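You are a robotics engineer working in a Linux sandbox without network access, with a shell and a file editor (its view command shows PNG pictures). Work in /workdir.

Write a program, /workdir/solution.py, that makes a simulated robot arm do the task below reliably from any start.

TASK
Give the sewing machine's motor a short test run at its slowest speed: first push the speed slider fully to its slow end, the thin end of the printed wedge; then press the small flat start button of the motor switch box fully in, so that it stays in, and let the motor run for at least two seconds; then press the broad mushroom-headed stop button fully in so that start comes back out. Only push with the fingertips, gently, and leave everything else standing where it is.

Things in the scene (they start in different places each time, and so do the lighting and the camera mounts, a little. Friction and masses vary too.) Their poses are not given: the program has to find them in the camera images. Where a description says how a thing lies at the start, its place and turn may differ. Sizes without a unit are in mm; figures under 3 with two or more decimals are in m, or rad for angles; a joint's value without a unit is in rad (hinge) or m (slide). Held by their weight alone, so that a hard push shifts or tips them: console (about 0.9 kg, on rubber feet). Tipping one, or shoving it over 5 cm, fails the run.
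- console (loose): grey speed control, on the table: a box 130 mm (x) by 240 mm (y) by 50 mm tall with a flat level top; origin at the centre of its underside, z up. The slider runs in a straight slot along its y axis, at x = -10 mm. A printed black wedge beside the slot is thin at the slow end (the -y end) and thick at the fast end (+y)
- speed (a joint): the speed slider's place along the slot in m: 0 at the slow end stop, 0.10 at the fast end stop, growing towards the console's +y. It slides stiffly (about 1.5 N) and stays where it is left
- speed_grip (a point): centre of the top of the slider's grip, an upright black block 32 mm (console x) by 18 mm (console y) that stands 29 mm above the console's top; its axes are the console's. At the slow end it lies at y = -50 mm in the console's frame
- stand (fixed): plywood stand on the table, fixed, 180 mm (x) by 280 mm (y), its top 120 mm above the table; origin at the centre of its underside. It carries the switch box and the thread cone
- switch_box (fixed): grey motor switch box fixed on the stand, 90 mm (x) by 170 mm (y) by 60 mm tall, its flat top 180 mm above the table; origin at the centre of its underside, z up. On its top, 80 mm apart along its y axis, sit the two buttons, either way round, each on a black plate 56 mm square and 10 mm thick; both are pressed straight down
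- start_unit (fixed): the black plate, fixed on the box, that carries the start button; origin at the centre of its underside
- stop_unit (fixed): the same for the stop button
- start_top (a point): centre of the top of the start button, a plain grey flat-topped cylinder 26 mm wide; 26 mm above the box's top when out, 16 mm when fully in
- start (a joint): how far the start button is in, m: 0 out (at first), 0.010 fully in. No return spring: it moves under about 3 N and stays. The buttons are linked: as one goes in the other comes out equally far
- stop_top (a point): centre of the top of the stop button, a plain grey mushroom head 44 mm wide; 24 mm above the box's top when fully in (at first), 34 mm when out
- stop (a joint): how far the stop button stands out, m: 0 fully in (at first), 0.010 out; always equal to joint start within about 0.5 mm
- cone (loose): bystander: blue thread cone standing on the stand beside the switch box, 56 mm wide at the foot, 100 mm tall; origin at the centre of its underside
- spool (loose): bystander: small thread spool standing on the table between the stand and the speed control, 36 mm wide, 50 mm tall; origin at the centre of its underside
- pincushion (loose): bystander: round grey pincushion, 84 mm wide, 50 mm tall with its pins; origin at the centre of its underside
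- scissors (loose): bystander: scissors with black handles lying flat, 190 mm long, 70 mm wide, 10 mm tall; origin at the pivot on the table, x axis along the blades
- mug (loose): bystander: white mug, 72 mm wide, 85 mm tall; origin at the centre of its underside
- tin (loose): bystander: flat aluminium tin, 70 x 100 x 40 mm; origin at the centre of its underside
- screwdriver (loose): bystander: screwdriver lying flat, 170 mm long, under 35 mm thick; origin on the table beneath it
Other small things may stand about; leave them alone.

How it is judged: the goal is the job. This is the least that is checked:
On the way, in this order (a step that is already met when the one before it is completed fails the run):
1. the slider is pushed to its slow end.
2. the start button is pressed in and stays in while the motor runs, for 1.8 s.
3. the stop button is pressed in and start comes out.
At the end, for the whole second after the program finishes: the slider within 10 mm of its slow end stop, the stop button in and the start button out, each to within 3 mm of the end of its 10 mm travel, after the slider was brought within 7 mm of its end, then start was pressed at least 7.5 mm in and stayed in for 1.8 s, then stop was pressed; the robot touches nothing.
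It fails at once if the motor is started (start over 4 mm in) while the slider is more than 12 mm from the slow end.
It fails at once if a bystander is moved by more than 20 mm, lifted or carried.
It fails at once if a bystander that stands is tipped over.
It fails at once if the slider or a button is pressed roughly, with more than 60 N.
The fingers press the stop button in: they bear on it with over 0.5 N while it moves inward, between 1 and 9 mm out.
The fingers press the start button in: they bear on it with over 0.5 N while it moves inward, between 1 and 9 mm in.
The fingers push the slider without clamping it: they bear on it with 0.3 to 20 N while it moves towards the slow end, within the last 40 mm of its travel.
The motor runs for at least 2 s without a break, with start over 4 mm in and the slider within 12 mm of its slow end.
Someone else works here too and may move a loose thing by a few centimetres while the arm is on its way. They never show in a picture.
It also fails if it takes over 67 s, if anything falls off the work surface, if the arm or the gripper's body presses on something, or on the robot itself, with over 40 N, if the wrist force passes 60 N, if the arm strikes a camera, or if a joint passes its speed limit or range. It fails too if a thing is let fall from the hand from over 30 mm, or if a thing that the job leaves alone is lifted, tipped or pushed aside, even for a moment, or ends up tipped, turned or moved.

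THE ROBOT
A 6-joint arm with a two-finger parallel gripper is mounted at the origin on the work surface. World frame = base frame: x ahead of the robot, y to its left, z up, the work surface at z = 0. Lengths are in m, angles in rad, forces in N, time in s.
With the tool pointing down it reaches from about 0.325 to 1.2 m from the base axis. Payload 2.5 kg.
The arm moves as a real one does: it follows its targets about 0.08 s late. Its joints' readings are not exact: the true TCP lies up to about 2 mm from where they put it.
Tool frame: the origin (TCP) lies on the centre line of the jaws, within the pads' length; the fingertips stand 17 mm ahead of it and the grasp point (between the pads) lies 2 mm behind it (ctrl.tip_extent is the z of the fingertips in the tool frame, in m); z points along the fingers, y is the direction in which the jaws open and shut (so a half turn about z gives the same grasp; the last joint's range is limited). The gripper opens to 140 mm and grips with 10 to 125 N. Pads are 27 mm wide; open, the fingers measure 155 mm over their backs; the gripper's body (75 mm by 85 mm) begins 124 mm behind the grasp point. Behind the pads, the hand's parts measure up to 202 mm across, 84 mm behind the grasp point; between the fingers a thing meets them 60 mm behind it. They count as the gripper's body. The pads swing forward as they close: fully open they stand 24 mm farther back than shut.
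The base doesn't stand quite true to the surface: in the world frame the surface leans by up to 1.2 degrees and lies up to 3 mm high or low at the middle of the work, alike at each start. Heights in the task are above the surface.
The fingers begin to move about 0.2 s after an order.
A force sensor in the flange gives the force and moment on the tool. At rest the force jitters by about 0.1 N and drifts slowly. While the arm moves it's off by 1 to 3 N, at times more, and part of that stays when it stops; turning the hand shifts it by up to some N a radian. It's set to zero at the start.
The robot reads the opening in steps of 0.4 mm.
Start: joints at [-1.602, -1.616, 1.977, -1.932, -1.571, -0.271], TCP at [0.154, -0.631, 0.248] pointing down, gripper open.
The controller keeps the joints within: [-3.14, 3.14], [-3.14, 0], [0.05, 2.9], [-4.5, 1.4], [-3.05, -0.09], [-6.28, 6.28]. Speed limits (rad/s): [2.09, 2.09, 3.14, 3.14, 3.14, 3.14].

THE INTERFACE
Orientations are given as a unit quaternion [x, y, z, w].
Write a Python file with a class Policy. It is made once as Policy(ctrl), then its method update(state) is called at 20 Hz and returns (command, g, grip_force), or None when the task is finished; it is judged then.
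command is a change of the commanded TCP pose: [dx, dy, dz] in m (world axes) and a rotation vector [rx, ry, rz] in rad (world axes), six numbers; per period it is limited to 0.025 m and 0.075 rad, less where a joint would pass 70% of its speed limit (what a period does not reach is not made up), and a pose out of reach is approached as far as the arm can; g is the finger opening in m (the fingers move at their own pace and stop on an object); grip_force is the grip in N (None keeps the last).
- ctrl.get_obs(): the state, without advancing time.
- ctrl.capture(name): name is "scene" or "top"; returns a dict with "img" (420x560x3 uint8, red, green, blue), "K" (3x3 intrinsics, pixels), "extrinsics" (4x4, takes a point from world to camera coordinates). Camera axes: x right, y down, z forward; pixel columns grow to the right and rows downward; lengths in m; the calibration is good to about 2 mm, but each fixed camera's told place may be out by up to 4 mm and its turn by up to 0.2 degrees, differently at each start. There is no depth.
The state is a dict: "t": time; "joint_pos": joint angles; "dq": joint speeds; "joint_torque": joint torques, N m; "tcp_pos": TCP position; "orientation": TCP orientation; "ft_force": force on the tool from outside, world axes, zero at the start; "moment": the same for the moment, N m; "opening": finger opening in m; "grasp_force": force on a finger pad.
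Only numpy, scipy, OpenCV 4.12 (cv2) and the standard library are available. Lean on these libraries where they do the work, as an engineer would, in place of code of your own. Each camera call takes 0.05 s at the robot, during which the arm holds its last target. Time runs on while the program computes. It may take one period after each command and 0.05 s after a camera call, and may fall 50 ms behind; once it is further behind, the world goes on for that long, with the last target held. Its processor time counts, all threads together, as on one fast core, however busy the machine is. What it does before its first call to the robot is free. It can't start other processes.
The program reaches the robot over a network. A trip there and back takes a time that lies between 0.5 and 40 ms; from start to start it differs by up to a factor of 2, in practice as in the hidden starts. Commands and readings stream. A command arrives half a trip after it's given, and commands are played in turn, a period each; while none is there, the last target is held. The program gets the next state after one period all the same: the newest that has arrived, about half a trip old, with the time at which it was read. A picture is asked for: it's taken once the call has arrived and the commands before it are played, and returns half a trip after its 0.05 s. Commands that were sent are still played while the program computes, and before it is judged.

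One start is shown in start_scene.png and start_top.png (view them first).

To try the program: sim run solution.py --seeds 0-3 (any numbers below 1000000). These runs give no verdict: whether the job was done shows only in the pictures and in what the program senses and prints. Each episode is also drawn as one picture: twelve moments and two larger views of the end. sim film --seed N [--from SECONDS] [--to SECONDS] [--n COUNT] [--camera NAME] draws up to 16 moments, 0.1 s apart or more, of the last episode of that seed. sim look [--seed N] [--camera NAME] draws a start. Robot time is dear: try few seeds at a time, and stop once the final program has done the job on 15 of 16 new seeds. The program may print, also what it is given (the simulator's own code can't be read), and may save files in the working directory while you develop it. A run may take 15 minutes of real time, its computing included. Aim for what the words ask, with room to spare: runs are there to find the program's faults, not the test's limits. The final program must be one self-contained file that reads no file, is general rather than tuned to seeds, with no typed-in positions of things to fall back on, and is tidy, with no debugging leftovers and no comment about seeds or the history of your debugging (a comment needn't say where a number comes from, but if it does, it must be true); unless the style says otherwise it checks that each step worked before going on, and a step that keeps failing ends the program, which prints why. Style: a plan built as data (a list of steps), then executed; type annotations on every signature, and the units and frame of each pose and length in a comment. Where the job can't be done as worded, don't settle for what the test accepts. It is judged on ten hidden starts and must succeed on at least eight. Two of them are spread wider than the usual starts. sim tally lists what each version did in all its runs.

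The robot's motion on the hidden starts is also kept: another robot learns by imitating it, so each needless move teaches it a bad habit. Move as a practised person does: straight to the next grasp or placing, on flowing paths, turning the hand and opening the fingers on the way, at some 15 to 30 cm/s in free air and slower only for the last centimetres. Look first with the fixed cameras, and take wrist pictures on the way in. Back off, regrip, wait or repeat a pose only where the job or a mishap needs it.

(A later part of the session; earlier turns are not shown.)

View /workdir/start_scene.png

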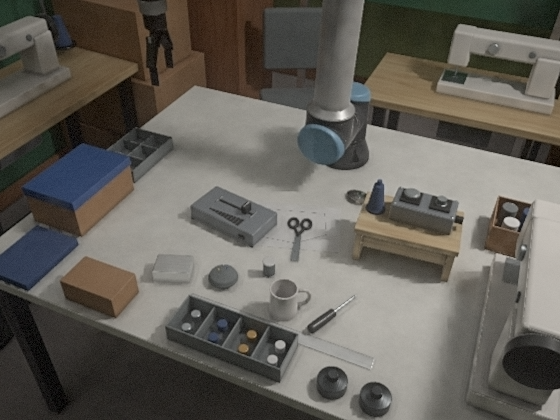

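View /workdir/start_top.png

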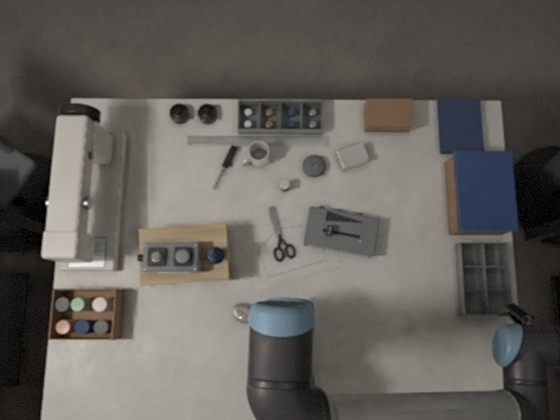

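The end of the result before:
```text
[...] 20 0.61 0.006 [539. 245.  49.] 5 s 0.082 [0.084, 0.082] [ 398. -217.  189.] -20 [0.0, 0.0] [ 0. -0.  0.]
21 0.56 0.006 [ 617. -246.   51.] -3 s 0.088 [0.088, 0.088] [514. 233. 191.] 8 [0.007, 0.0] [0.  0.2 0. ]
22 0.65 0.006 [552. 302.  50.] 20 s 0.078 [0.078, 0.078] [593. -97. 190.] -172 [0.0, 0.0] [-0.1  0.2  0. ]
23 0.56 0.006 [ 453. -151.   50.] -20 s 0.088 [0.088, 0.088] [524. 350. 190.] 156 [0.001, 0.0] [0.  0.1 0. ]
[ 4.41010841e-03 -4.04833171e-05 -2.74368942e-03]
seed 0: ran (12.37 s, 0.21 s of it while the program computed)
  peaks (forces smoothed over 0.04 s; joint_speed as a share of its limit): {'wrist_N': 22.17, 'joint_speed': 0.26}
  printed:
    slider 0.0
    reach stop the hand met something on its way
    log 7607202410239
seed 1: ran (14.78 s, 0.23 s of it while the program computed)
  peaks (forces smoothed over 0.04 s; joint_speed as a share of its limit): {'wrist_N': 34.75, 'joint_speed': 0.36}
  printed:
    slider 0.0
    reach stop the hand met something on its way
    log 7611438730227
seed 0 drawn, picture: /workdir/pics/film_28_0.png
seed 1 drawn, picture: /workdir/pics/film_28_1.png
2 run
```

```bash
cd /workdir/dev; cat > tr.py <<'E'
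import sys,pickle,glob,numpy as np
np.set_printoptions(suppress=True,linewidth=200,precision=1,floatmode='fixed')
L=pickle.load(open(glob.glob(f'/workdir/data/r_*{sys.argv[1]}.pkl')[0],'rb'))
for k in ('console','box'): print(k,L[k][0]*1e3,np.degrees(L[k][1]),L[k][2])
pos,yaw=L['console'][:2]; c,s=np.cos(yaw),np.sin(yaw); R=np.array([[c,-s,0],[s,c,0],[0,0,1]])
for n,st,tg in L['rows']:
    if len(sys.argv)>2 and not any(a in n for a in sys.argv[2:]): continue
    tip=st['tcp_pos']-[0,0,.017]; F=st['ft_force']
    if 'slider' in n and 'check' not in n: tip,tg,F=R.T@(tip-pos),R.T@(tg-pos),R.T@F
    print(f"{st['t']:.2f} {n:13s}",tip*1e3,tg*1e3,F,f"{st['opening']*1e3:.0f} {st['grasp_force']:.1f}")
E
python3 tr.py 7607202410239; python3 tr.py 7611438730227 push press "reach stop"
```

View /workdir/pics/film_28_1.png

```text
console [ 456.2 -294.3   51.5] -1.2075687639249262 0.0
box [563.7 167.4 191.7] -21.930726087205933 0.001
0.00 reach slider  [-294.6 -343.4  179.7] [-294.6 -343.4  181.3] [0.0 0.0 0.0] 140 0.0
0.41 reach slider  [-294.6 -343.4  179.7] [-294.5 -343.3  183.1] [-0.4 -0.2  0.1] 140 0.0
0.46 reach slider  [-294.6 -343.3  180.0] [-294.2 -342.9  187.3] [-0.1 -0.3 -0.7] 140 0.0
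0.51 reach slider  [-294.6 -343.2  181.1] [-293.3 -341.6  191.7] [-0.3  0.1 -0.9] 140 0.0
0.56 reach slider  [-294.5 -343.0  183.2] [-292.0 -339.8  194.2] [-0.8  0.1 -1.6] 140 0.0
0.61 reach slider  [-294.1 -342.5  186.6] [-290.1 -337.2  195.2] [-0.4 -0.3 -0.8] 138 0.0
0.66 reach slider  [-293.3 -341.6  190.6] [-287.4 -333.6  194.4] [-0.7 -0.2  0.3] 126 0.0
0.71 reach slider  [-292.0 -340.0  193.5] [-284.0 -329.0  191.8] [-1.2 -0.8  0.4] 113 0.0
0.76 reach slider  [-290.2 -337.6  194.8] [-279.9 -323.5  187.5] [-1.4 -1.0  0.8] 101 0.0
0.81 reach slider  [-287.6 -334.2  194.4] [-275.2 -317.1  181.9] [-0.9 -1.0  0.8] 88 0.0
0.86 reach slider  [-284.3 -329.7  192.0] [-269.7 -309.6  175.4] [-0.0 -1.9  0.9] 76 0.0
0.91 reach slider  [-280.4 -324.4  188.1] [-263.0 -300.5  168.8] [-0.5 -1.1  0.1] 64 0.0
0.96 reach slider  [-275.7 -318.1  182.7] [-255.5 -290.4  163.3] [-1.2 -1.0  0.4] 51 0.0
1.01 reach slider  [-270.2 -310.6  176.5] [-247.7 -279.9  159.1] [-0.2 -0.6 -0.4] 39 0.0
1.06 reach slider  [-263.7 -301.7  170.1] [-239.8 -269.2  155.5] [-0.9 -0.2 -0.6] 26 0.0
1.11 reach slider  [-256.5 -291.8  164.3] [-231.9 -258.5  152.0] [-0.0  0.1 -1.3] 14 0.0
1.16 reach slider  [-248.8 -281.3  159.7] [-224.0 -247.8  148.5] [ 0.1 -0.4 -0.6] 2 0.0
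1.21 reach slider  [-241.0 -270.7  155.9] [-216.1 -237.0  145.0] [ 0.7  0.6 -0.7] 0 0.0
1.26 reach slider  [-233.0 -260.0  152.5] [-208.2 -226.3  141.6] [-0.2 -0.1  0.1] 0 0.0
1.31 reach slider  [-225.1 -249.4  149.0] [-200.3 -215.6  138.1] [-1.3  0.4 -0.3] 0 0.0
1.36 reach slider  [-217.2 -238.7  145.6] [-192.4 -204.9  134.6] [-0.1  1.2 -0.9] 0 0.0
1.41 reach slider  [-209.3 -228.0  142.1] [-184.5 -194.2  131.1] [ 0.3  0.9 -0.5] 0 0.0
1.46 reach slider  [-201.4 -217.2  138.6] [-176.6 -183.5  127.6] [ 0.3 -0.5 -1.0] 0 0.0
1.51 reach slider  [-193.5 -206.5  135.1] [-168.7 -172.8  124.1] [ 1.1  0.3 -0.5] 0 0.0
1.56 reach slider  [-185.6 -195.8  131.6] [-160.8 -162.1  120.6] [-0.6  0.2 -0.1] 0 0.0
1.61 reach slider  [-177.6 -185.1  128.1] [-152.9 -151.4  117.1] [0.5 0.9 0.3] 0 0.0
1.66 reach slider  [-169.7 -174.4  124.6] [-145.0 -140.6  113.6] [0.7 0.1 0.2] 0 0.0
1.71 reach slider  [-161.8 -163.7  121.1] [-137.1 -129.9  110.1] [ 0.9  0.1 -0.2] 0 0.0
1.76 reach slider  [-153.9 -153.0  117.7] [-129.2 -119.2  106.6] [ 0.3  0.1 -1.0] 0 0.0
1.81 reach slider  [-146.0 -142.3  114.2] [-121.3 -108.5  103.2] [ 0.3  0.2 -0.7] 0 0.0
1.86 reach slider  [-138.1 -131.6  110.7] [-113.4  -97.8   99.7] [ 1.1 -1.2 -0.4] 0 0.0
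1.91 reach slider  [-130.2 -120.9  107.2] [-105.5  -87.1   96.2] [ 1.0 -0.7 -0.2] 0 0.0
1.96 reach slider  [-122.3 -110.2  103.7] [-97.5 -76.4  92.7] [ 1.3 -1.0 -0.3] 0 0.0
2.01 reach slider  [-114.4  -99.4  100.2] [-89.6 -65.6  89.4] [ 0.9 -0.6  0.1] 0 0.0
2.06 reach slider  [-106.5  -88.7   96.7] [-81.7 -54.9  86.2] [ 0.7 -0.2 -0.1] 0 0.0
2.11 reach slider  [-98.6 -78.0  93.3] [-73.7 -44.0  83.3] [ 0.6  0.0 -0.1] 0 0.0
2.16 reach slider  [-90.7 -67.3  89.9] [-65.6 -33.1  81.0] [ 0.2 -0.0 -0.7] 0 0.0
2.21 reach slider  [-82.7 -56.5  86.8] [-57.5 -22.1  79.5] [-1.1 -0.3 -0.1] 0 0.0
2.26 reach slider  [-74.7 -45.7  83.9] [-49.3 -11.1  78.9] [1.1 0.0 0.1] 0 0.0
2.31 reach slider  [-66.7 -34.7  81.5] [-41.2  -0.1  79.1] [0.9 0.3 0.2] 0 0.0
2.36 reach slider  [-58.6 -23.7  79.8] [-34.0   9.8  79.8] [ 0.2  0.1 -1.2] 0 0.0
2.41 reach slider  [-50.5 -12.6  79.1] [-27.7  18.2  80.6] [ 1.4 -0.4 -1.1] 0 0.0
2.46 reach slider  [-42.6  -1.9  79.1] [-22.4  25.4  80.4] [ 1.3  0.2 -1.1] 0 0.0
2.51 reach slider  [-35.3   8.0  79.7] [-18.3  31.1  79.0] [ 0.6 -0.4 -0.9] 0 0.0
2.56 reach slider  [-28.8  16.6  80.3] [-15.2  35.3  76.4] [1.6 0.3 0.7] 0 0.0
2.61 reach slider  [-23.4  23.9  80.2] [-12.8  38.4  72.6] [1.7 0.0 0.2] 0 0.0
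2.66 reach slider  [-19.0  29.7  79.0] [-11.2  40.7  67.3] [1.6 0.5 0.7] 0 0.0
2.71 reach slider  [-15.7  34.2  76.6] [-10.3  41.8  61.6] [1.3 0.4 0.1] 0 0.0
2.76 reach slider  [-13.1  37.5  73.0] [-10.0  42.2  57.4] [2.0 0.8 0.2] 0 0.0
2.81 reach slider  [-11.4  39.9  68.1] [-10.0  42.2  55.6] [1.6 0.2 0.3] 0 0.0
2.86 reach slider  [-10.5  41.4  62.8] [-10.0  42.3  54.0] [ 1.2  0.0 -0.2] 0 0.0
2.91 push slider   [-10.3  42.2  58.6] [-10.0  42.3  53.2] [ 1.7 -0.5 -1.2] 0 0.0
3.05 push slider   [-10.1  42.5  54.0] [-10.0  42.3  50.7] [ 1.5 -0.2 -0.6] 0 0.0
3.10 push slider   [-10.0  42.4  53.7] [-10.0  42.4  46.5] [1.7 0.2 0.1] 0 0.0
3.15 push slider   [-9.9 42.2 52.9] [-10.0  42.4  40.6] [ 1.6 -0.5  0.0] 0 0.0
3.20 push slider   [-9.8 42.2 50.7] [-10.0  42.5  33.4] [ 1.0 -0.8  1.0] 0 0.0
3.25 push slider   [-9.7 42.1 46.8] [-10.0  42.5  26.5] [ 1.4 -0.6  1.6] 0 0.0
3.30 push slider   [-9.8 42.2 41.3] [-10.0  42.5  21.2] [ 1.1 -0.4  0.3] 0 0.0
3.35 push slider   [-9.8 42.3 34.6] [-10.0  42.4  17.5] [ 0.9 -1.2  0.7] 0 0.0
3.40 push slider   [-9.9 42.4 27.9] [-10.0  41.5  15.7] [ 0.5 -0.4 -0.3] 0 0.0
3.45 push slider   [-10.1  42.5  22.4] [-10.0  39.0  15.1] [ 0.7 -0.2 -0.3] 0 0.0
3.50 push slider   [-10.2  42.4  18.4] [-10.0  35.5  15.0] [ 1.2  0.8 -1.3] 0 0.0
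3.55 push slider   [-10.3  41.5  16.1] [-10.0  32.5  15.0] [ 1.1  0.4 -1.1] 0 0.0
3.60 push slider   [-10.2  39.3  15.1] [-10.0  29.5  15.0] [ 0.6  0.6 -1.2] 0 0.0
3.65 push slider   [-10.1  36.2  14.9] [-10.0  26.5  15.0] [ 0.8 -0.0 -0.6] 0 0.0
3.70 push slider   [-10.1  33.1  14.9] [-10.0  23.5  15.0] [ 1.0 -0.1 -0.2] 0 0.0
3.75 push slider   [-10.0  30.0  15.0] [-10.0  20.5  15.0] [ 1.2  0.1 -1.0] 0 0.0
3.80 push slider   [-10.0  27.0  15.0] [-10.0  17.5  15.0] [ 1.3 -0.4 -0.0] 0 0.0
3.85 push slider   [-10.0  24.0  15.0] [-10.0  14.5  15.0] [0.9 1.6 1.7] 0 0.9
3.90 push slider   [-10.0  21.1  15.0] [-10.0  11.5  15.0] [1.0 1.3 0.8] 0 0.9
3.95 push slider   [-10.0  18.1  15.0] [-10.0   8.5  15.0] [0.5 2.1 1.2] 0 0.9
4.00 push slider   [-10.0  15.1  15.0] [-10.0   5.5  15.0] [-0.1  2.4  1.3] 0 0.9
4.05 push slider   [-10.0  12.1  15.0] [-10.0   2.5  15.0] [0.6 2.0 1.2] 0 0.9
4.10 push slider   [-10.0   9.1  15.0] [-10.0  -0.5  15.0] [0.6 1.5 1.5] 0 0.9
4.15 push slider   [-10.0   6.1  15.0] [-10.0  -3.5  15.0] [0.3 2.0 1.6] 0 0.9
4.20 push slider   [-10.0   3.1  15.0] [-10.0  -6.5  15.0] [0.7 1.8 2.0] 0 0.9
4.25 push slider   [-10.0   0.1  15.0] [-10.0  -9.5  15.0] [0.9 1.5 2.0] 0 0.9
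4.30 push slider   [-10.0  -2.9  15.0] [-10.0 -12.5  15.0] [0.6 1.7 1.6] 0 0.9
4.35 push slider   [-10.0  -5.9  15.0] [-10.0 -15.5  15.0] [0.1 1.2 1.1] 0 0.9
4.40 push slider   [-10.0  -8.9  15.0] [-10.0 -17.5  15.0] [-0.5  1.9  1.8] 0 0.9
4.45 push slider   [-10.0 -11.9  15.0] [-10.0 -19.0  15.0] [0.5 2.1 1.4] 0 0.9
4.50 push slider   [-10.0 -14.7  15.0] [-10.0 -19.6  15.0] [0.5 1.2 1.6] 0 0.9
4.55 push slider   [-10.0 -16.9  15.0] [-10.0 -20.5  15.0] [0.5 1.8 1.7] 0 0.9
4.60 push slider   [-10.0 -18.5  15.0] [-10.0 -21.1  15.0] [0.4 1.4 1.5] 0 0.8
4.65 push slider   [-10.0 -19.4  15.0] [-10.0 -21.7  15.0] [0.4 1.7 1.3] 0 0.8
4.70 push slider   [-10.0 -20.2  15.0] [-10.0 -22.3  15.0] [-0.1  1.6  1.7] 0 0.8
4.75 push slider   [-10.0 -20.9  15.0] [-10.0 -22.9  15.0] [0.2 1.0 1.9] 0 0.8
4.80 push slider   [-10.0 -21.5  15.0] [-10.0 -23.5  15.0] [0.3 1.6 1.2] 0 0.8
4.85 push slider   [-10.0 -22.1  15.0] [-10.0 -24.1  15.0] [0.3 1.1 1.2] 0 0.8
4.90 push slider   [-10.0 -22.7  15.0] [-10.0 -24.7  15.0] [0.3 1.6 1.2] 0 0.8
4.95 push slider   [-10.0 -23.3  15.0] [-10.0 -25.3  15.0] [0.3 1.8 1.1] 0 0.8
5.00 push slider   [-10.0 -23.9  15.0] [-10.0 -25.9  15.0] [0.0 1.5 1.3] 0 0.8
5.05 push slider   [-10.0 -24.5  15.0] [-10.0 -26.5  15.0] [-0.1  1.4  1.5] 0 0.8
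5.10 push slider   [-10.0 -25.1  15.0] [-10.0 -27.1  15.0] [-0.0  1.4  1.1] 0 0.8
5.15 push slider   [-10.0 -25.7  15.0] [-10.0 -27.7  15.0] [-0.4  1.3  1.1] 0 0.8
5.20 push slider   [-10.0 -26.3  15.0] [-10.0 -28.3  15.0] [-0.3  1.2  1.1] 0 0.8
5.25 push slider   [-10.0 -26.9  15.0] [-10.0 -28.9  15.0] [-0.2  0.6  1.6] 0 0.8
5.30 push slider   [-10.0 -27.5  15.0] [-10.0 -29.5  15.0] [0.4 1.6 1.2] 0 0.8
5.35 push slider   [-10.0 -28.1  15.0] [-10.0 -30.1  15.0] [0.4 1.9 1.9] 0 0.8
5.40 push slider   [-10.0 -28.7  15.0] [-10.0 -30.7  15.0] [-0.0  1.8  1.0] 0 0.8
5.45 push slider   [-10.0 -29.3  15.0] [-10.0 -31.3  15.0] [0.1 1.4 1.6] 0 0.8
5.50 push slider   [-10.0 -29.9  15.0] [-10.0 -31.9  15.0] [-0.1  1.2  1.0] 0 0.8
5.55 push slider   [-10.0 -30.5  15.0] [-10.0 -32.5  15.0] [0.3 1.3 2.0] 0 0.8
5.60 push slider   [-10.0 -31.1  15.0] [-10.0 -33.1  15.0] [-0.1  1.1  1.3] 0 0.8
5.65 push slider   [-10.0 -31.6  14.9] [-10.0 -30.6  15.0] [-0.6  7.4  5.8] 0 3.6
5.70 reach start   [ 445.5 -326.1   66.4] [ 445.5 -324.6   68.2] [0.2 6.6 5.6] 0 3.3
5.75 reach start   [ 445.6 -326.1   66.5] [ 445.5 -324.6   69.9] [1.2 0.3 1.0] 0 0.7
5.80 reach start   [ 445.5 -325.2   66.8] [ 445.6 -324.2   74.2] [ 1.1  0.3 -1.2] 0 0.0
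5.85 reach start   [ 445.4 -324.6   67.9] [ 445.9 -323.1   80.0] [ 1.3  0.0 -0.9] 0 0.0
5.90 reach start   [ 445.4 -324.3   70.0] [ 446.4 -320.9   87.3] [ 1.0 -1.0 -1.0] 0 0.0
5.95 reach start   [ 445.5 -323.8   73.8] [ 447.3 -316.8   95.5] [ 1.8 -0.7 -1.3] 0 0.0
6.00 reach start   [ 445.7 -322.8   79.3] [ 448.6 -311.1  103.5] [ 1.9 -0.2 -0.9] 0 0.0
6.05 reach start   [ 446.3 -320.6   86.3] [ 450.3 -303.6  110.8] [ 0.8 -1.3 -0.8] 0 0.0
6.10 reach start   [ 447.2 -316.9   94.1] [ 452.4 -294.4  117.4] [ 1.2 -0.6  0.0] 0 0.0
6.15 reach start   [ 448.6 -311.6  102.1] [ 454.8 -283.6  123.1] [ 1.0 -1.2  0.4] 0 0.0
6.20 reach start   [ 450.3 -304.4  109.6] [ 457.3 -272.8  126.9] [ 1.0 -1.6  0.6] 0 0.0
6.25 reach start   [ 452.4 -295.6  116.3] [ 459.9 -261.4  129.2] [ 0.2 -1.5  0.6] 0 0.0
6.30 reach start   [ 454.7 -285.4  122.0] [ 462.8 -248.5  130.0] [ 0.1 -1.6  0.8] 0 0.0
6.35 reach start   [ 457.3 -274.6  126.2] [ 465.9 -235.0  130.0] [ 0.8 -1.0  1.6] 0 0.0
6.40 reach start   [ 459.9 -263.0  128.8] [ 468.9 -221.5  130.0] [ 0.6 -1.4  0.2] 0 0.0
6.45 reach start   [ 462.8 -250.4  129.9] [ 472.0 -208.1  130.0] [ 0.8 -0.5  0.2] 0 0.0
6.50 reach start   [ 465.7 -237.1  130.2] [ 475.0 -194.6  130.0] [-0.0 -0.9 -0.4] 0 0.0
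6.55 reach start   [ 468.7 -223.6  130.1] [ 478.1 -181.1  130.2] [-0.1 -1.4 -0.4] 0 0.0
6.60 reach start   [ 471.7 -210.1  130.1] [ 481.1 -167.7  131.0] [ 0.7 -1.3 -0.3] 0 0.0
6.65 reach start   [ 474.7 -196.6  130.1] [ 484.2 -154.3  132.8] [ 1.9 -0.9 -0.7] 0 0.0
6.70 reach start   [ 477.7 -183.1  130.3] [ 487.2 -141.2  135.7] [ 2.5 -0.5  0.1] 0 0.0
6.75 reach start   [ 480.7 -169.6  131.1] [ 490.1 -128.2  139.3] [ 1.2 -0.6 -0.3] 0 0.0
6.80 reach start   [ 483.7 -156.3  132.7] [ 493.0 -115.4  143.4] [ 0.6 -0.6 -1.0] 0 0.0
6.85 reach start   [ 486.7 -143.1  135.3] [ 495.6 -104.1  147.8] [ 2.2 -0.5  0.2] 0 0.0
6.90 reach start   [ 489.7 -130.1  138.8] [497.7 -94.8 153.0] [ 0.4 -0.8  1.4] 0 0.0
6.95 reach start   [ 492.5 -117.6  142.8] [499.5 -86.5 159.5] [ 0.7 -0.0  0.2] 0 0.0
7.00 reach start   [ 495.1 -106.2  147.2] [501.3 -78.7 168.1] [ 1.2  0.8 -0.6] 0 0.0
7.05 reach start   [497.2 -96.4 152.4] [503.0 -71.2 178.9] [ 1.2 -0.4 -0.3] 0 0.0
7.10 reach start   [499.1 -87.8 158.8] [504.6 -64.2 190.7] [ 1.3  0.6 -0.7] 0 0.0
7.15 reach start   [500.8 -79.8 167.1] [506.1 -57.5 202.7] [ 1.4  0.1 -0.7] 0 0.0
7.20 reach start   [502.6 -72.3 177.3] [507.6 -50.9 214.7] [ 0.9  0.3 -1.2] 0 0.0
7.25 reach start   [504.3 -65.2 188.8] [509.2 -44.1 226.2] [ 0.7 -0.2 -1.7] 0 0.0
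7.30 reach start   [505.9 -58.5 200.8] [510.7 -37.5 235.8] [ 1.2 -0.7 -0.8] 0 0.0
7.35 reach start   [507.5 -51.8 212.8] [512.2 -30.8 243.3] [ 2.1 -0.3  0.8] 0 0.0
7.40 reach start   [509.2 -45.2 224.2] [513.7 -24.1 248.6] [ 1.1 -0.3  1.5] 0 0.0
7.45 reach start   [510.8 -38.6 234.1] [515.3 -16.9 252.2] [1.2 0.2 0.9] 0 0.0
7.50 reach start   [512.4 -31.9 242.0] [517.2  -8.7 254.2] [ 1.2 -0.3  1.5] 0 0.0
7.55 reach start   [513.9 -25.1 247.7] [519.4   1.2 255.0] [ 1.5 -0.2  0.9] 0 0.0
7.60 reach start   [515.5 -17.8 251.6] [522.1  12.8 255.0] [ 1.2 -0.8  0.3] 0 0.0
7.65 reach start   [517.4  -9.6 253.9] [525.1  25.9 255.0] [ 0.5 -1.8  0.6] 0 0.0
7.70 reach start   [519.6   0.1 254.9] [528.1  39.4 255.0] [ 0.8 -1.1 -0.2] 0 0.0
7.75 reach start   [522.1  11.4 255.2] [531.2  52.9 255.0] [ 0.2 -1.3  0.2] 0 0.0
7.80 reach start   [524.9  24.1 255.1] [534.2  66.3 255.2] [ 1.3 -0.4 -0.0] 0 0.0
7.85 reach start   [527.8  37.3 255.1] [537.2  79.6 255.8] [ 1.7 -0.6  0.1] 0 0.0
7.90 reach start   [530.9  50.8 255.1] [539.9  91.4 256.8] [1.1 0.5 0.2] 0 0.0
7.95 reach start   [533.9  64.2 255.3] [542.2 101.5 257.9] [ 0.6 -0.1  0.1] 0 0.0
8.00 reach start   [536.8  77.3 255.8] [544.1 110.1 258.2] [ 0.4  0.0 -0.3] 0 0.0
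8.05 reach start   [539.4  89.2 256.7] [545.7 116.8 257.1] [ 1.2  1.0 -1.0] 0 0.0
8.10 reach start   [541.8  99.6 257.6] [546.8 121.8 254.8] [1.6 0.8 0.6] 0 0.0
8.15 reach start   [543.9 108.3 257.9] [547.7 125.6 251.2] [0.6 0.1 0.6] 0 0.0
8.20 reach start   [545.5 115.3 257.1] [548.3 128.3 246.1] [0.9 0.6 0.9] 0 0.0
8.25 reach start   [546.8 120.7 255.0] [548.6 129.7 240.4] [ 1.2 -0.4  1.1] 0 0.0
8.30 reach start   [547.7 124.8 251.6] [548.7 130.1 236.1] [1.7 0.0 0.8] 0 0.0
8.35 reach start   [548.3 127.6 246.8] [548.7 130.2 234.3] [ 0.7 -0.6  1.1] 0 0.0
8.40 reach start   [548.6 129.2 241.6] [548.7 130.2 232.7] [ 0.9  0.1 -0.1] 0 0.0
8.45 press start   [548.5 130.0 237.3] [548.7 130.2 231.0] [ 0.9  0.2 -0.8] 0 0.0
8.58 press start   [548.5 130.3 232.7] [548.7 130.2 228.5] [ 1.1  0.2 -0.6] 0 0.0
8.63 press start   [548.7 130.3 232.3] [548.7 130.2 226.0] [ 1.2 -0.5  0.1] 0 0.0
8.68 press start   [548.8 130.3 231.0] [548.7 130.2 223.5] [ 1.0 -0.4  0.3] 0 0.0
8.73 press start   [548.9 130.2 228.9] [548.7 130.2 221.0] [ 1.9 -0.1  0.5] 0 0.0
8.78 press start   [548.8 130.2 226.4] [548.7 130.2 218.5] [ 1.9 -0.1 -0.1] 0 0.0
8.83 press start   [548.8 130.2 223.9] [548.7 130.2 216.0] [ 0.9 -0.2 -0.2] 0 0.0
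8.88 press start   [548.7 130.2 221.3] [548.7 130.2 213.5] [ 0.9 -0.1 -0.4] 0 0.0
8.93 press start   [548.7 130.2 218.8] [548.7 130.2 211.0] [ 0.2 -0.4  0.0] 0 0.0
8.98 press start   [548.7 130.2 216.3] [548.7 130.2 208.5] [ 0.7 -0.8  0.7] 0 0.0
9.03 press start   [548.7 130.2 213.8] [548.7 130.2 206.4] [ 1.0 -1.0  0.7] 0 0.0
9.08 press start   [548.7 130.2 211.3] [548.7 130.2 205.2] [ 0.2 -0.7  0.3] 0 0.0
9.13 press start   [548.7 130.2 208.9] [548.7 130.2 204.3] [ 1.1 -0.3  0.1] 0 0.0
9.18 press start   [548.7 130.2 206.8] [548.7 130.2 203.7] [ 0.9 -0.4 -0.1] 0 0.0
9.23 press start   [548.6 130.3 205.4] [548.7 130.2 203.1] [ 0.8 -0.3 -0.2] 0 0.0
9.28 press start   [548.7 130.2 204.4] [548.7 130.2 202.5] [ 0.8 -0.3  2.9] -0 1.4
9.33 press start   [548.7 130.2 203.8] [548.7 130.2 201.9] [-0.2 -0.0  2.9] -0 1.4
9.38 press start   [548.8 130.2 203.2] [548.7 130.2 201.3] [-0.1  0.1  2.7] -0 1.4
9.43 press start   [548.8 130.2 202.7] [548.7 130.2 200.7] [-0.4 -0.4  2.9] -0 1.4
9.48 press start   [548.8 130.2 202.1] [548.7 130.2 200.1] [-0.2 -0.4  2.8] -0 1.4
9.53 press start   [548.8 130.2 201.5] [548.7 130.2 199.5] [ 0.1 -0.6  2.3] -0 1.4
9.58 press start   [548.8 130.2 200.9] [548.7 130.2 198.9] [-0.4 -0.4  2.8] -0 1.4
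9.63 press start   [548.8 130.2 200.3] [548.7 130.2 198.3] [-0.1 -0.3  2.7] -0 1.4
9.68 press start   [548.8 130.2 199.7] [548.7 130.2 197.7] [-0.2 -0.7  2.8] -0 1.4
9.73 press start   [548.8 130.2 199.1] [548.7 130.2 197.1] [-0.3 -0.5  2.6] -0 1.4
9.78 press start   [548.8 130.2 198.5] [548.7 130.2 196.5] [-0.3 -0.8  2.6] -0 1.4
9.83 press start   [548.8 130.2 197.9] [548.7 130.2 195.9] [-0.1 -0.7  3.2] -0 1.4
9.88 press start   [548.8 130.2 197.3] [548.7 130.2 195.3] [-0.1 -0.8  2.7] -0 1.4
9.93 press start   [548.8 130.2 196.7] [548.7 130.2 194.7] [-0.5 -0.4  3.0] -0 1.4
9.98 press start   [548.8 130.2 196.1] [548.7 130.2 194.1] [-0.3 -0.5  2.9] -0 1.4
10.03 press start   [548.8 130.2 195.5] [548.7 130.2 193.5] [-0.1 -0.2  2.5] -0 1.4
10.08 press start   [548.8 130.2 194.9] [548.7 130.2 192.9] [0.1 0.1 2.9] -0 1.4
10.13 press start   [548.9 130.2 194.4] [548.7 130.2 195.4] [-1.5 -0.2 11.8] -0 6.0
10.18 reach stop    [549.1 130.2 194.2] [548.7 130.3 196.4] [-10.1   0.1  23.3] 0 11.8
10.23 reach stop    [549.0 130.2 194.5] [549.0 130.2 194.5] [-4.1 -0.1  7.4] -0 3.8
10.28 reach stop    [548.8 130.3 195.2] [549.0 130.2 195.3] [ 1.4 -0.3 -0.2] -0 0.0
10.33 reach stop    [549.0 130.2 195.8] [549.0 130.2 197.8] [ 1.4 -0.3  1.2] -0 0.0
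10.38 reach stop    [549.0 130.2 195.3] [549.0 130.2 202.0] [ 0.9 -0.3 -0.6] -0 0.0
10.43 reach stop    [548.8 130.2 195.6] [549.0 130.2 207.8] [ 1.3 -0.4 -1.3] -0 0.0
10.48 reach stop    [548.7 130.2 197.7] [549.0 130.2 215.3] [ 1.5 -0.0 -1.2] -0 0.0
10.53 reach stop    [548.7 130.2 201.5] [549.0 130.2 224.5] [ 1.3 -0.5 -1.3] -0 0.0
10.58 reach stop    [548.7 130.2 207.0] [549.0 130.2 233.6] [ 1.1 -0.4 -1.1] -0 0.0
10.63 reach stop    [548.7 130.2 214.3] [549.0 130.2 241.1] [ 1.9 -1.4 -1.2] -0 0.0
10.68 reach stop    [548.8 130.2 222.9] [549.0 130.2 247.0] [ 1.9 -0.3  0.3] -0 0.0
10.73 reach stop    [549.0 130.2 231.8] [549.0 130.2 251.1] [ 1.4 -0.8 -0.1] -0 0.0
10.78 reach stop    [549.2 130.2 239.7] [549.0 130.2 253.6] [ 0.4 -1.0  0.9] -0 0.0
10.83 reach stop    [549.3 130.2 245.9] [549.0 130.2 254.5] [ 0.9 -0.6  0.6] -0 0.0
10.88 end           [549.3 130.2 250.4] [549.0 130.2 254.5] [ 1.1 -0.2  1.3] -0 0.0
console [429.9 182.1  48.5] -0.8797537602628802 0.0
box [ 413.8 -314.2  188.2] -166.25236635028338 0.0
4.85 push slider   [-10.4  58.2  59.6] [-10.1  58.7  53.2] [ 0.0  0.1 -0.5] 0 0.0
4.99 push slider   [-10.4  58.7  54.1] [-10.1  58.7  50.7] [-0.9 -0.9 -0.4] 0 0.0
5.04 push slider   [-10.3  58.7  53.8] [-10.1  58.6  46.5] [-0.8 -0.2  0.8] 0 0.0
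5.09 push slider   [-10.1  58.7  53.1] [-10.0  58.6  40.6] [-0.8 -0.3  1.4] 0 0.0
5.14 push slider   [-9.9 58.7 51.1] [-10.0  58.5  33.4] [-0.1 -0.4  1.8] 0 0.0
5.19 push slider   [-9.7 58.7 47.6] [-10.0  58.5  26.5] [-0.6 -0.3  2.2] 0 0.0
5.24 push slider   [-9.7 58.6 42.3] [-10.0  58.5  21.2] [-0.9  0.5  0.5] 0 0.0
5.29 push slider   [-9.7 58.6 35.7] [-10.0  58.4  17.5] [-1.2 -0.8  0.4] 0 0.0
5.34 push slider   [-9.9 58.5 29.0] [-10.0  57.5  15.7] [-1.0 -0.8 -0.6] 0 0.0
5.39 push slider   [-10.1  58.5  23.2] [-10.0  55.0  15.1] [-1.1 -0.4 -1.4] 0 0.0
5.44 push slider   [-10.2  58.2  18.9] [-10.0  51.5  15.0] [-0.5 -0.2 -0.8] 0 0.0
5.49 push slider   [-10.3  57.4  16.4] [-10.0  48.5  15.0] [-0.4  0.6 -1.0] 0 0.0
5.54 push slider   [-10.3  55.4  15.3] [-10.0  45.5  15.0] [ 0.2  0.9 -0.0] 0 0.0
5.59 push slider   [-10.2  52.5  14.9] [-10.0  42.5  15.0] [-0.7  0.4 -0.3] 0 0.0
5.64 push slider   [-10.1  49.5  14.9] [-10.0  39.5  15.0] [-0.4  0.1 -0.4] 0 0.0
5.69 push slider   [-10.1  46.5  14.9] [-10.0  36.5  15.0] [-0.8 -0.2 -0.1] 0 0.0
5.74 push slider   [-10.0  43.4  15.0] [-10.0  33.5  15.0] [-0.9  0.3  0.1] 0 0.0
5.79 push slider   [-10.0  40.5  15.0] [-10.0  30.5  15.0] [-0.9  2.5 -0.0] 0 1.0
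5.84 push slider   [-10.0  37.5  15.0] [-10.0  27.5  15.0] [-0.3  1.7 -0.2] 0 0.9
5.89 push slider   [-10.0  34.6  15.0] [-10.0  24.5  15.0] [-1.1  2.2 -0.8] 0 0.9
5.94 push slider   [-10.0  31.6  15.0] [-10.0  21.5  15.0] [-1.1  2.1 -0.2] 0 0.9
5.99 push slider   [-10.0  28.6  15.0] [-10.0  18.5  15.0] [-2.0  1.5 -0.2] 0 0.9
6.04 push slider   [-10.0  25.6  15.0] [-10.0  15.5  15.0] [-0.4  1.5  0.1] 0 0.9
6.09 push slider   [-10.0  22.6  15.0] [-10.0  12.5  15.0] [-0.6  2.3 -0.2] 0 0.9
6.14 push slider   [-10.0  19.6  15.0] [-10.0   9.5  15.0] [-1.0  2.2 -0.1] 0 0.9
6.19 push slider   [-10.0  16.6  15.0] [-10.0   6.5  15.0] [-0.9  2.3 -0.3] 0 0.9
6.24 push slider   [-10.0  13.6  15.0] [-10.0   3.5  15.0] [-1.0  2.2  0.4] 0 0.9
6.29 push slider   [-10.0  10.6  15.0] [-10.0   0.5  15.0] [-0.9  2.2 -0.2] 0 0.9
6.34 push slider   [-10.0   7.6  15.0] [-10.0  -2.5  15.0] [-1.7  2.1 -0.3] 0 0.9
6.39 push slider   [-10.0   4.6  15.0] [-10.0  -5.5  15.0] [-1.4  2.2  0.5] 0 0.9
6.44 push slider   [-10.0   1.6  15.0] [-10.0  -8.5  15.0] [-0.6  2.3  0.1] 0 0.9
6.49 push slider   [-10.0  -1.4  15.0] [-10.0 -11.5  15.0] [-0.6  1.4 -0.3] 0 0.9
6.54 push slider   [-10.0  -4.4  15.0] [-10.0 -14.5  15.0] [-1.1  2.3  0.2] 0 0.9
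6.59 push slider   [-10.0  -7.4  15.0] [-10.0 -16.9  15.0] [-0.9  1.9  0.2] 0 0.9
6.64 push slider   [-10.0 -10.4  15.0] [-10.0 -18.5  15.0] [-1.1  1.9  0.7] 0 0.9
6.69 push slider   [-10.0 -13.4  15.0] [-10.0 -19.5  15.0] [-1.5  1.4  1.4] 0 0.9
6.74 push slider   [-10.0 -15.8  15.0] [-10.0 -20.1  15.0] [-1.2  0.9  1.0] 0 0.9
6.79 push slider   [-10.0 -17.7  15.0] [-10.0 -20.7  15.0] [-0.8  1.3  0.3] 0 0.8
6.84 push slider   [-10.0 -19.0  15.0] [-10.0 -21.3  15.0] [-1.2  1.7 -0.0] 0 0.8
6.89 push slider   [-10.0 -19.8  15.0] [-10.0 -21.9  15.0] [-0.9  1.4  0.3] 0 0.8
6.94 push slider   [-10.0 -20.4  15.0] [-10.0 -22.5  15.0] [-0.4  2.1  0.3] 0 0.8
6.99 push slider   [-10.0 -21.1  15.0] [-10.0 -23.1  15.0] [-0.5  1.9  0.3] 0 0.8
7.04 push slider   [-10.0 -21.6  15.0] [-10.0 -23.7  15.0] [-0.4  1.8  0.3] 0 0.8
7.09 push slider   [-10.0 -22.2  15.0] [-10.0 -24.3  15.0] [-0.6  1.5  0.4] 0 0.8
7.14 push slider   [-10.0 -22.8  15.0] [-10.0 -24.9  15.0] [-0.8  1.5  0.6] 0 0.8
7.19 push slider   [-10.0 -23.4  15.0] [-10.0 -25.5  15.0] [-1.5  1.6  0.5] 0 0.8
7.24 push slider   [-10.0 -24.0  15.0] [-10.0 -26.1  15.0] [-0.9  1.4  0.1] 0 0.8
7.29 push slider   [-10.0 -24.6  15.0] [-10.0 -26.7  15.0] [-0.9  1.0  0.6] 0 0.8
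7.34 push slider   [-10.0 -25.2  15.0] [-10.0 -27.3  15.0] [-1.2  1.8  0.6] 0 0.8
7.39 push slider   [-10.0 -25.8  15.0] [-10.0 -27.9  15.0] [-1.2  1.1  0.6] 0 0.8
7.44 push slider   [-10.0 -26.4  15.0] [-10.0 -28.5  15.0] [-1.6  1.4  0.8] 0 0.8
7.49 push slider   [-10.0 -27.0  15.0] [-10.0 -29.1  15.0] [-1.3  1.5  0.6] 0 0.8
7.54 push slider   [-10.0 -27.6  15.0] [-10.0 -29.7  15.0] [-1.5  1.4  0.6] 0 0.8
7.59 push slider   [-10.0 -28.2  15.0] [-10.0 -30.3  15.0] [-1.3  1.4  0.6] 0 0.8
7.64 push slider   [-10.0 -28.8  15.0] [-10.0 -30.9  15.0] [-1.1  1.3  0.6] 0 0.8
7.69 push slider   [-10.0 -29.4  15.0] [-10.0 -31.5  15.0] [-1.0  1.3  0.3] 0 0.8
7.74 push slider   [-10.0 -30.0  15.0] [-10.0 -32.1  15.0] [-0.7  1.4  1.2] 0 0.8
7.79 push slider   [-10.0 -30.6  15.0] [-10.0 -32.7  15.0] [-1.0  1.2  1.0] 0 0.8
7.84 push slider   [-10.0 -31.2  15.0] [-10.0 -33.3  15.0] [-1.1  2.0  0.8] 0 0.8
7.89 push slider   [-10.0 -31.8  15.0] [-10.0 -33.9  15.0] [-0.7  1.3  0.6] 0 0.8
7.94 push slider   [-10.0 -32.4  15.0] [-10.0 -34.5  15.0] [-0.6  1.2  1.0] 0 0.8
7.99 push slider   [-10.0 -32.9  15.0] [-10.0 -35.1  15.0] [-0.1  4.4  1.5] 0 2.2
8.04 push slider   [-10.0 -33.5  15.0] [-10.0 -35.7  15.0] [-0.5  3.6  0.7] 0 2.1
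8.09 push slider   [-10.0 -34.1  15.0] [-10.0 -36.3  15.0] [-0.4  4.0  1.0] 0 2.1
8.14 push slider   [-10.0 -34.7  15.0] [-10.0 -36.9  15.0] [-0.2  4.3  0.9] 0 2.1
8.19 push slider   [-10.0 -35.3  15.0] [-10.0 -34.3  15.0] [-0.4  4.6  0.5] 0 2.1
10.89 press start   [ 404.3 -274.9  234.3] [ 404.3 -275.3  227.4] [-0.6 -0.2 -1.4] 0 0.0
11.03 press start   [ 404.2 -275.2  229.1] [ 404.3 -275.3  224.9] [-0.4  0.2 -0.1] 0 0.0
11.08 press start   [ 404.3 -275.3  228.8] [ 404.3 -275.3  222.4] [-0.9  0.2  1.4] 0 0.0
11.13 press start   [ 404.4 -275.4  227.8] [ 404.3 -275.3  219.9] [-0.6 -0.0  0.9] 0 0.0
11.18 press start   [ 404.4 -275.4  225.7] [ 404.3 -275.3  217.4] [-0.6 -0.1  0.7] 0 0.0
11.23 press start   [ 404.4 -275.4  223.3] [ 404.3 -275.3  214.9] [-0.9 -0.5  0.4] 0 0.0
11.28 press start   [ 404.4 -275.4  220.7] [ 404.3 -275.3  212.4] [-0.4 -0.4  0.3] 0 0.0
11.33 press start   [ 404.3 -275.3  218.2] [ 404.3 -275.3  209.9] [-0.7  0.3  0.4] 0 0.0
11.38 press start   [ 404.3 -275.3  215.7] [ 404.3 -275.3  207.4] [-0.1 -0.1  0.6] 0 0.0
11.43 press start   [ 404.3 -275.3  213.2] [ 404.3 -275.3  204.9] [-1.2 -0.5 -0.2] 0 0.0
11.48 press start   [ 404.3 -275.3  210.7] [ 404.3 -275.3  202.8] [-0.4 -0.4  0.2] 0 0.0
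11.53 press start   [ 404.3 -275.3  208.2] [ 404.3 -275.3  201.6] [-0.4 -0.9  0.2] 0 0.0
11.58 press start   [ 404.3 -275.3  205.7] [ 404.3 -275.3  200.7] [-0.3 -0.1  0.0] 0 0.0
11.63 press start   [ 404.3 -275.3  203.6] [ 404.3 -275.3  200.1] [-1.0 -0.3 -0.3] 0 0.0
11.68 press start   [ 404.3 -275.3  202.1] [ 404.3 -275.3  199.5] [-1.0  0.1  2.5] -0 1.5
11.73 press start   [ 404.3 -275.3  201.1] [ 404.3 -275.3  198.9] [-1.1  1.0  2.3] -0 1.4
11.78 press start   [ 404.4 -275.3  200.4] [ 404.3 -275.3  198.3] [-1.2  1.2  2.3] -0 1.4
11.83 press start   [ 404.4 -275.3  199.8] [ 404.3 -275.3  197.7] [-1.5  1.3  3.0] -0 1.4
11.88 press start   [ 404.4 -275.3  199.2] [ 404.3 -275.3  197.1] [-1.4  1.5  2.8] -0 1.4
11.93 press start   [ 404.4 -275.3  198.6] [ 404.3 -275.3  196.5] [-1.1  1.2  3.0] -0 1.4
11.98 press start   [ 404.4 -275.3  198.0] [ 404.3 -275.3  195.9] [-0.8  1.1  2.7] -0 1.4
12.03 press start   [ 404.4 -275.3  197.4] [ 404.3 -275.3  195.3] [-0.6  1.1  3.1] -0 1.4
12.08 press start   [ 404.4 -275.3  196.8] [ 404.3 -275.3  194.7] [-0.8  1.1  2.7] -0 1.4
12.13 press start   [ 404.4 -275.3  196.2] [ 404.3 -275.3  194.1] [-1.2  1.3  2.9] -0 1.4
12.18 press start   [ 404.4 -275.3  195.6] [ 404.3 -275.3  193.5] [-0.9  1.5  2.9] -0 1.4
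12.23 press start   [ 404.4 -275.3  195.0] [ 404.3 -275.3  192.9] [-1.2  1.9  3.1] -0 1.4
12.28 press start   [ 404.4 -275.3  194.4] [ 404.3 -275.3  192.3] [-0.8  1.7  3.1] -0 1.4
12.33 press start   [ 404.4 -275.3  193.8] [ 404.3 -275.3  191.7] [-0.7  1.2  3.3] -0 1.4
12.38 press start   [ 404.4 -275.3  193.2] [ 404.3 -275.3  191.1] [-0.7  1.4  2.9] -0 1.4
12.43 press start   [ 404.4 -275.3  192.6] [ 404.3 -275.3  190.5] [-0.9  1.1  3.5] -0 1.5
12.48 press start   [ 404.6 -275.4  192.3] [ 404.3 -275.3  193.3] [-5.7  9.5 21.1] 0 10.2
12.53 reach stop    [ 404.6 -275.5  192.2] [ 404.3 -275.3  194.4] [-10.1  15.4  32.4] 0 16.0
12.58 reach stop    [ 404.6 -275.5  192.4] [ 404.3 -275.4  196.8] [-8.4 13.1 22.2] 0 11.1
12.63 reach stop    [ 404.4 -275.3  193.1] [ 404.4 -275.3  193.1] [-1.0  0.1  0.8] -0 0.0
12.68 reach stop    [ 404.4 -275.3  194.2] [ 404.4 -275.3  193.9] [-0.8 -0.1  0.1] -0 0.0
12.73 reach stop    [ 404.5 -275.5  195.4] [ 404.4 -275.3  196.4] [-0.9 -0.4  3.0] -0 0.0
12.78 reach stop    [ 404.6 -275.5  194.5] [ 404.4 -275.3  200.6] [-1.1 -0.2 -0.6] -0 0.0
12.83 reach stop    [ 404.4 -275.2  194.1] [ 404.4 -275.3  206.4] [-0.7 -0.2 -1.6] -0 0.0
12.88 reach stop    [ 404.3 -275.1  195.8] [ 404.4 -275.3  213.9] [-0.3 -0.3 -1.3] -0 0.0
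12.93 reach stop    [ 404.2 -275.1  199.3] [ 404.4 -275.3  223.1] [-0.1  0.2 -1.1] -0 0.0
12.98 reach stop    [ 404.3 -275.1  204.6] [ 404.4 -275.3  232.2] [ 0.0 -1.2 -1.2] -0 0.0
13.03 reach stop    [ 404.3 -275.1  211.6] [ 404.4 -275.3  239.7] [-0.8 -0.1 -0.6] -0 0.0
13.08 reach stop    [ 404.3 -275.2  220.0] [ 404.4 -275.3  245.6] [-0.8  0.7 -0.8] -0 0.0
13.13 reach stop    [ 404.4 -275.3  229.0] [ 404.4 -275.3  249.7] [-0.3  0.3  1.7] -0 0.0
13.18 reach stop    [ 404.5 -275.4  237.1] [ 404.4 -275.3  252.2] [-0.5  0.4  1.2] -0 0.0
13.23 reach stop    [ 404.6 -275.5  243.5] [ 404.4 -275.3  253.1] [ 0.2 -0.1  1.1] -0 0.0
```

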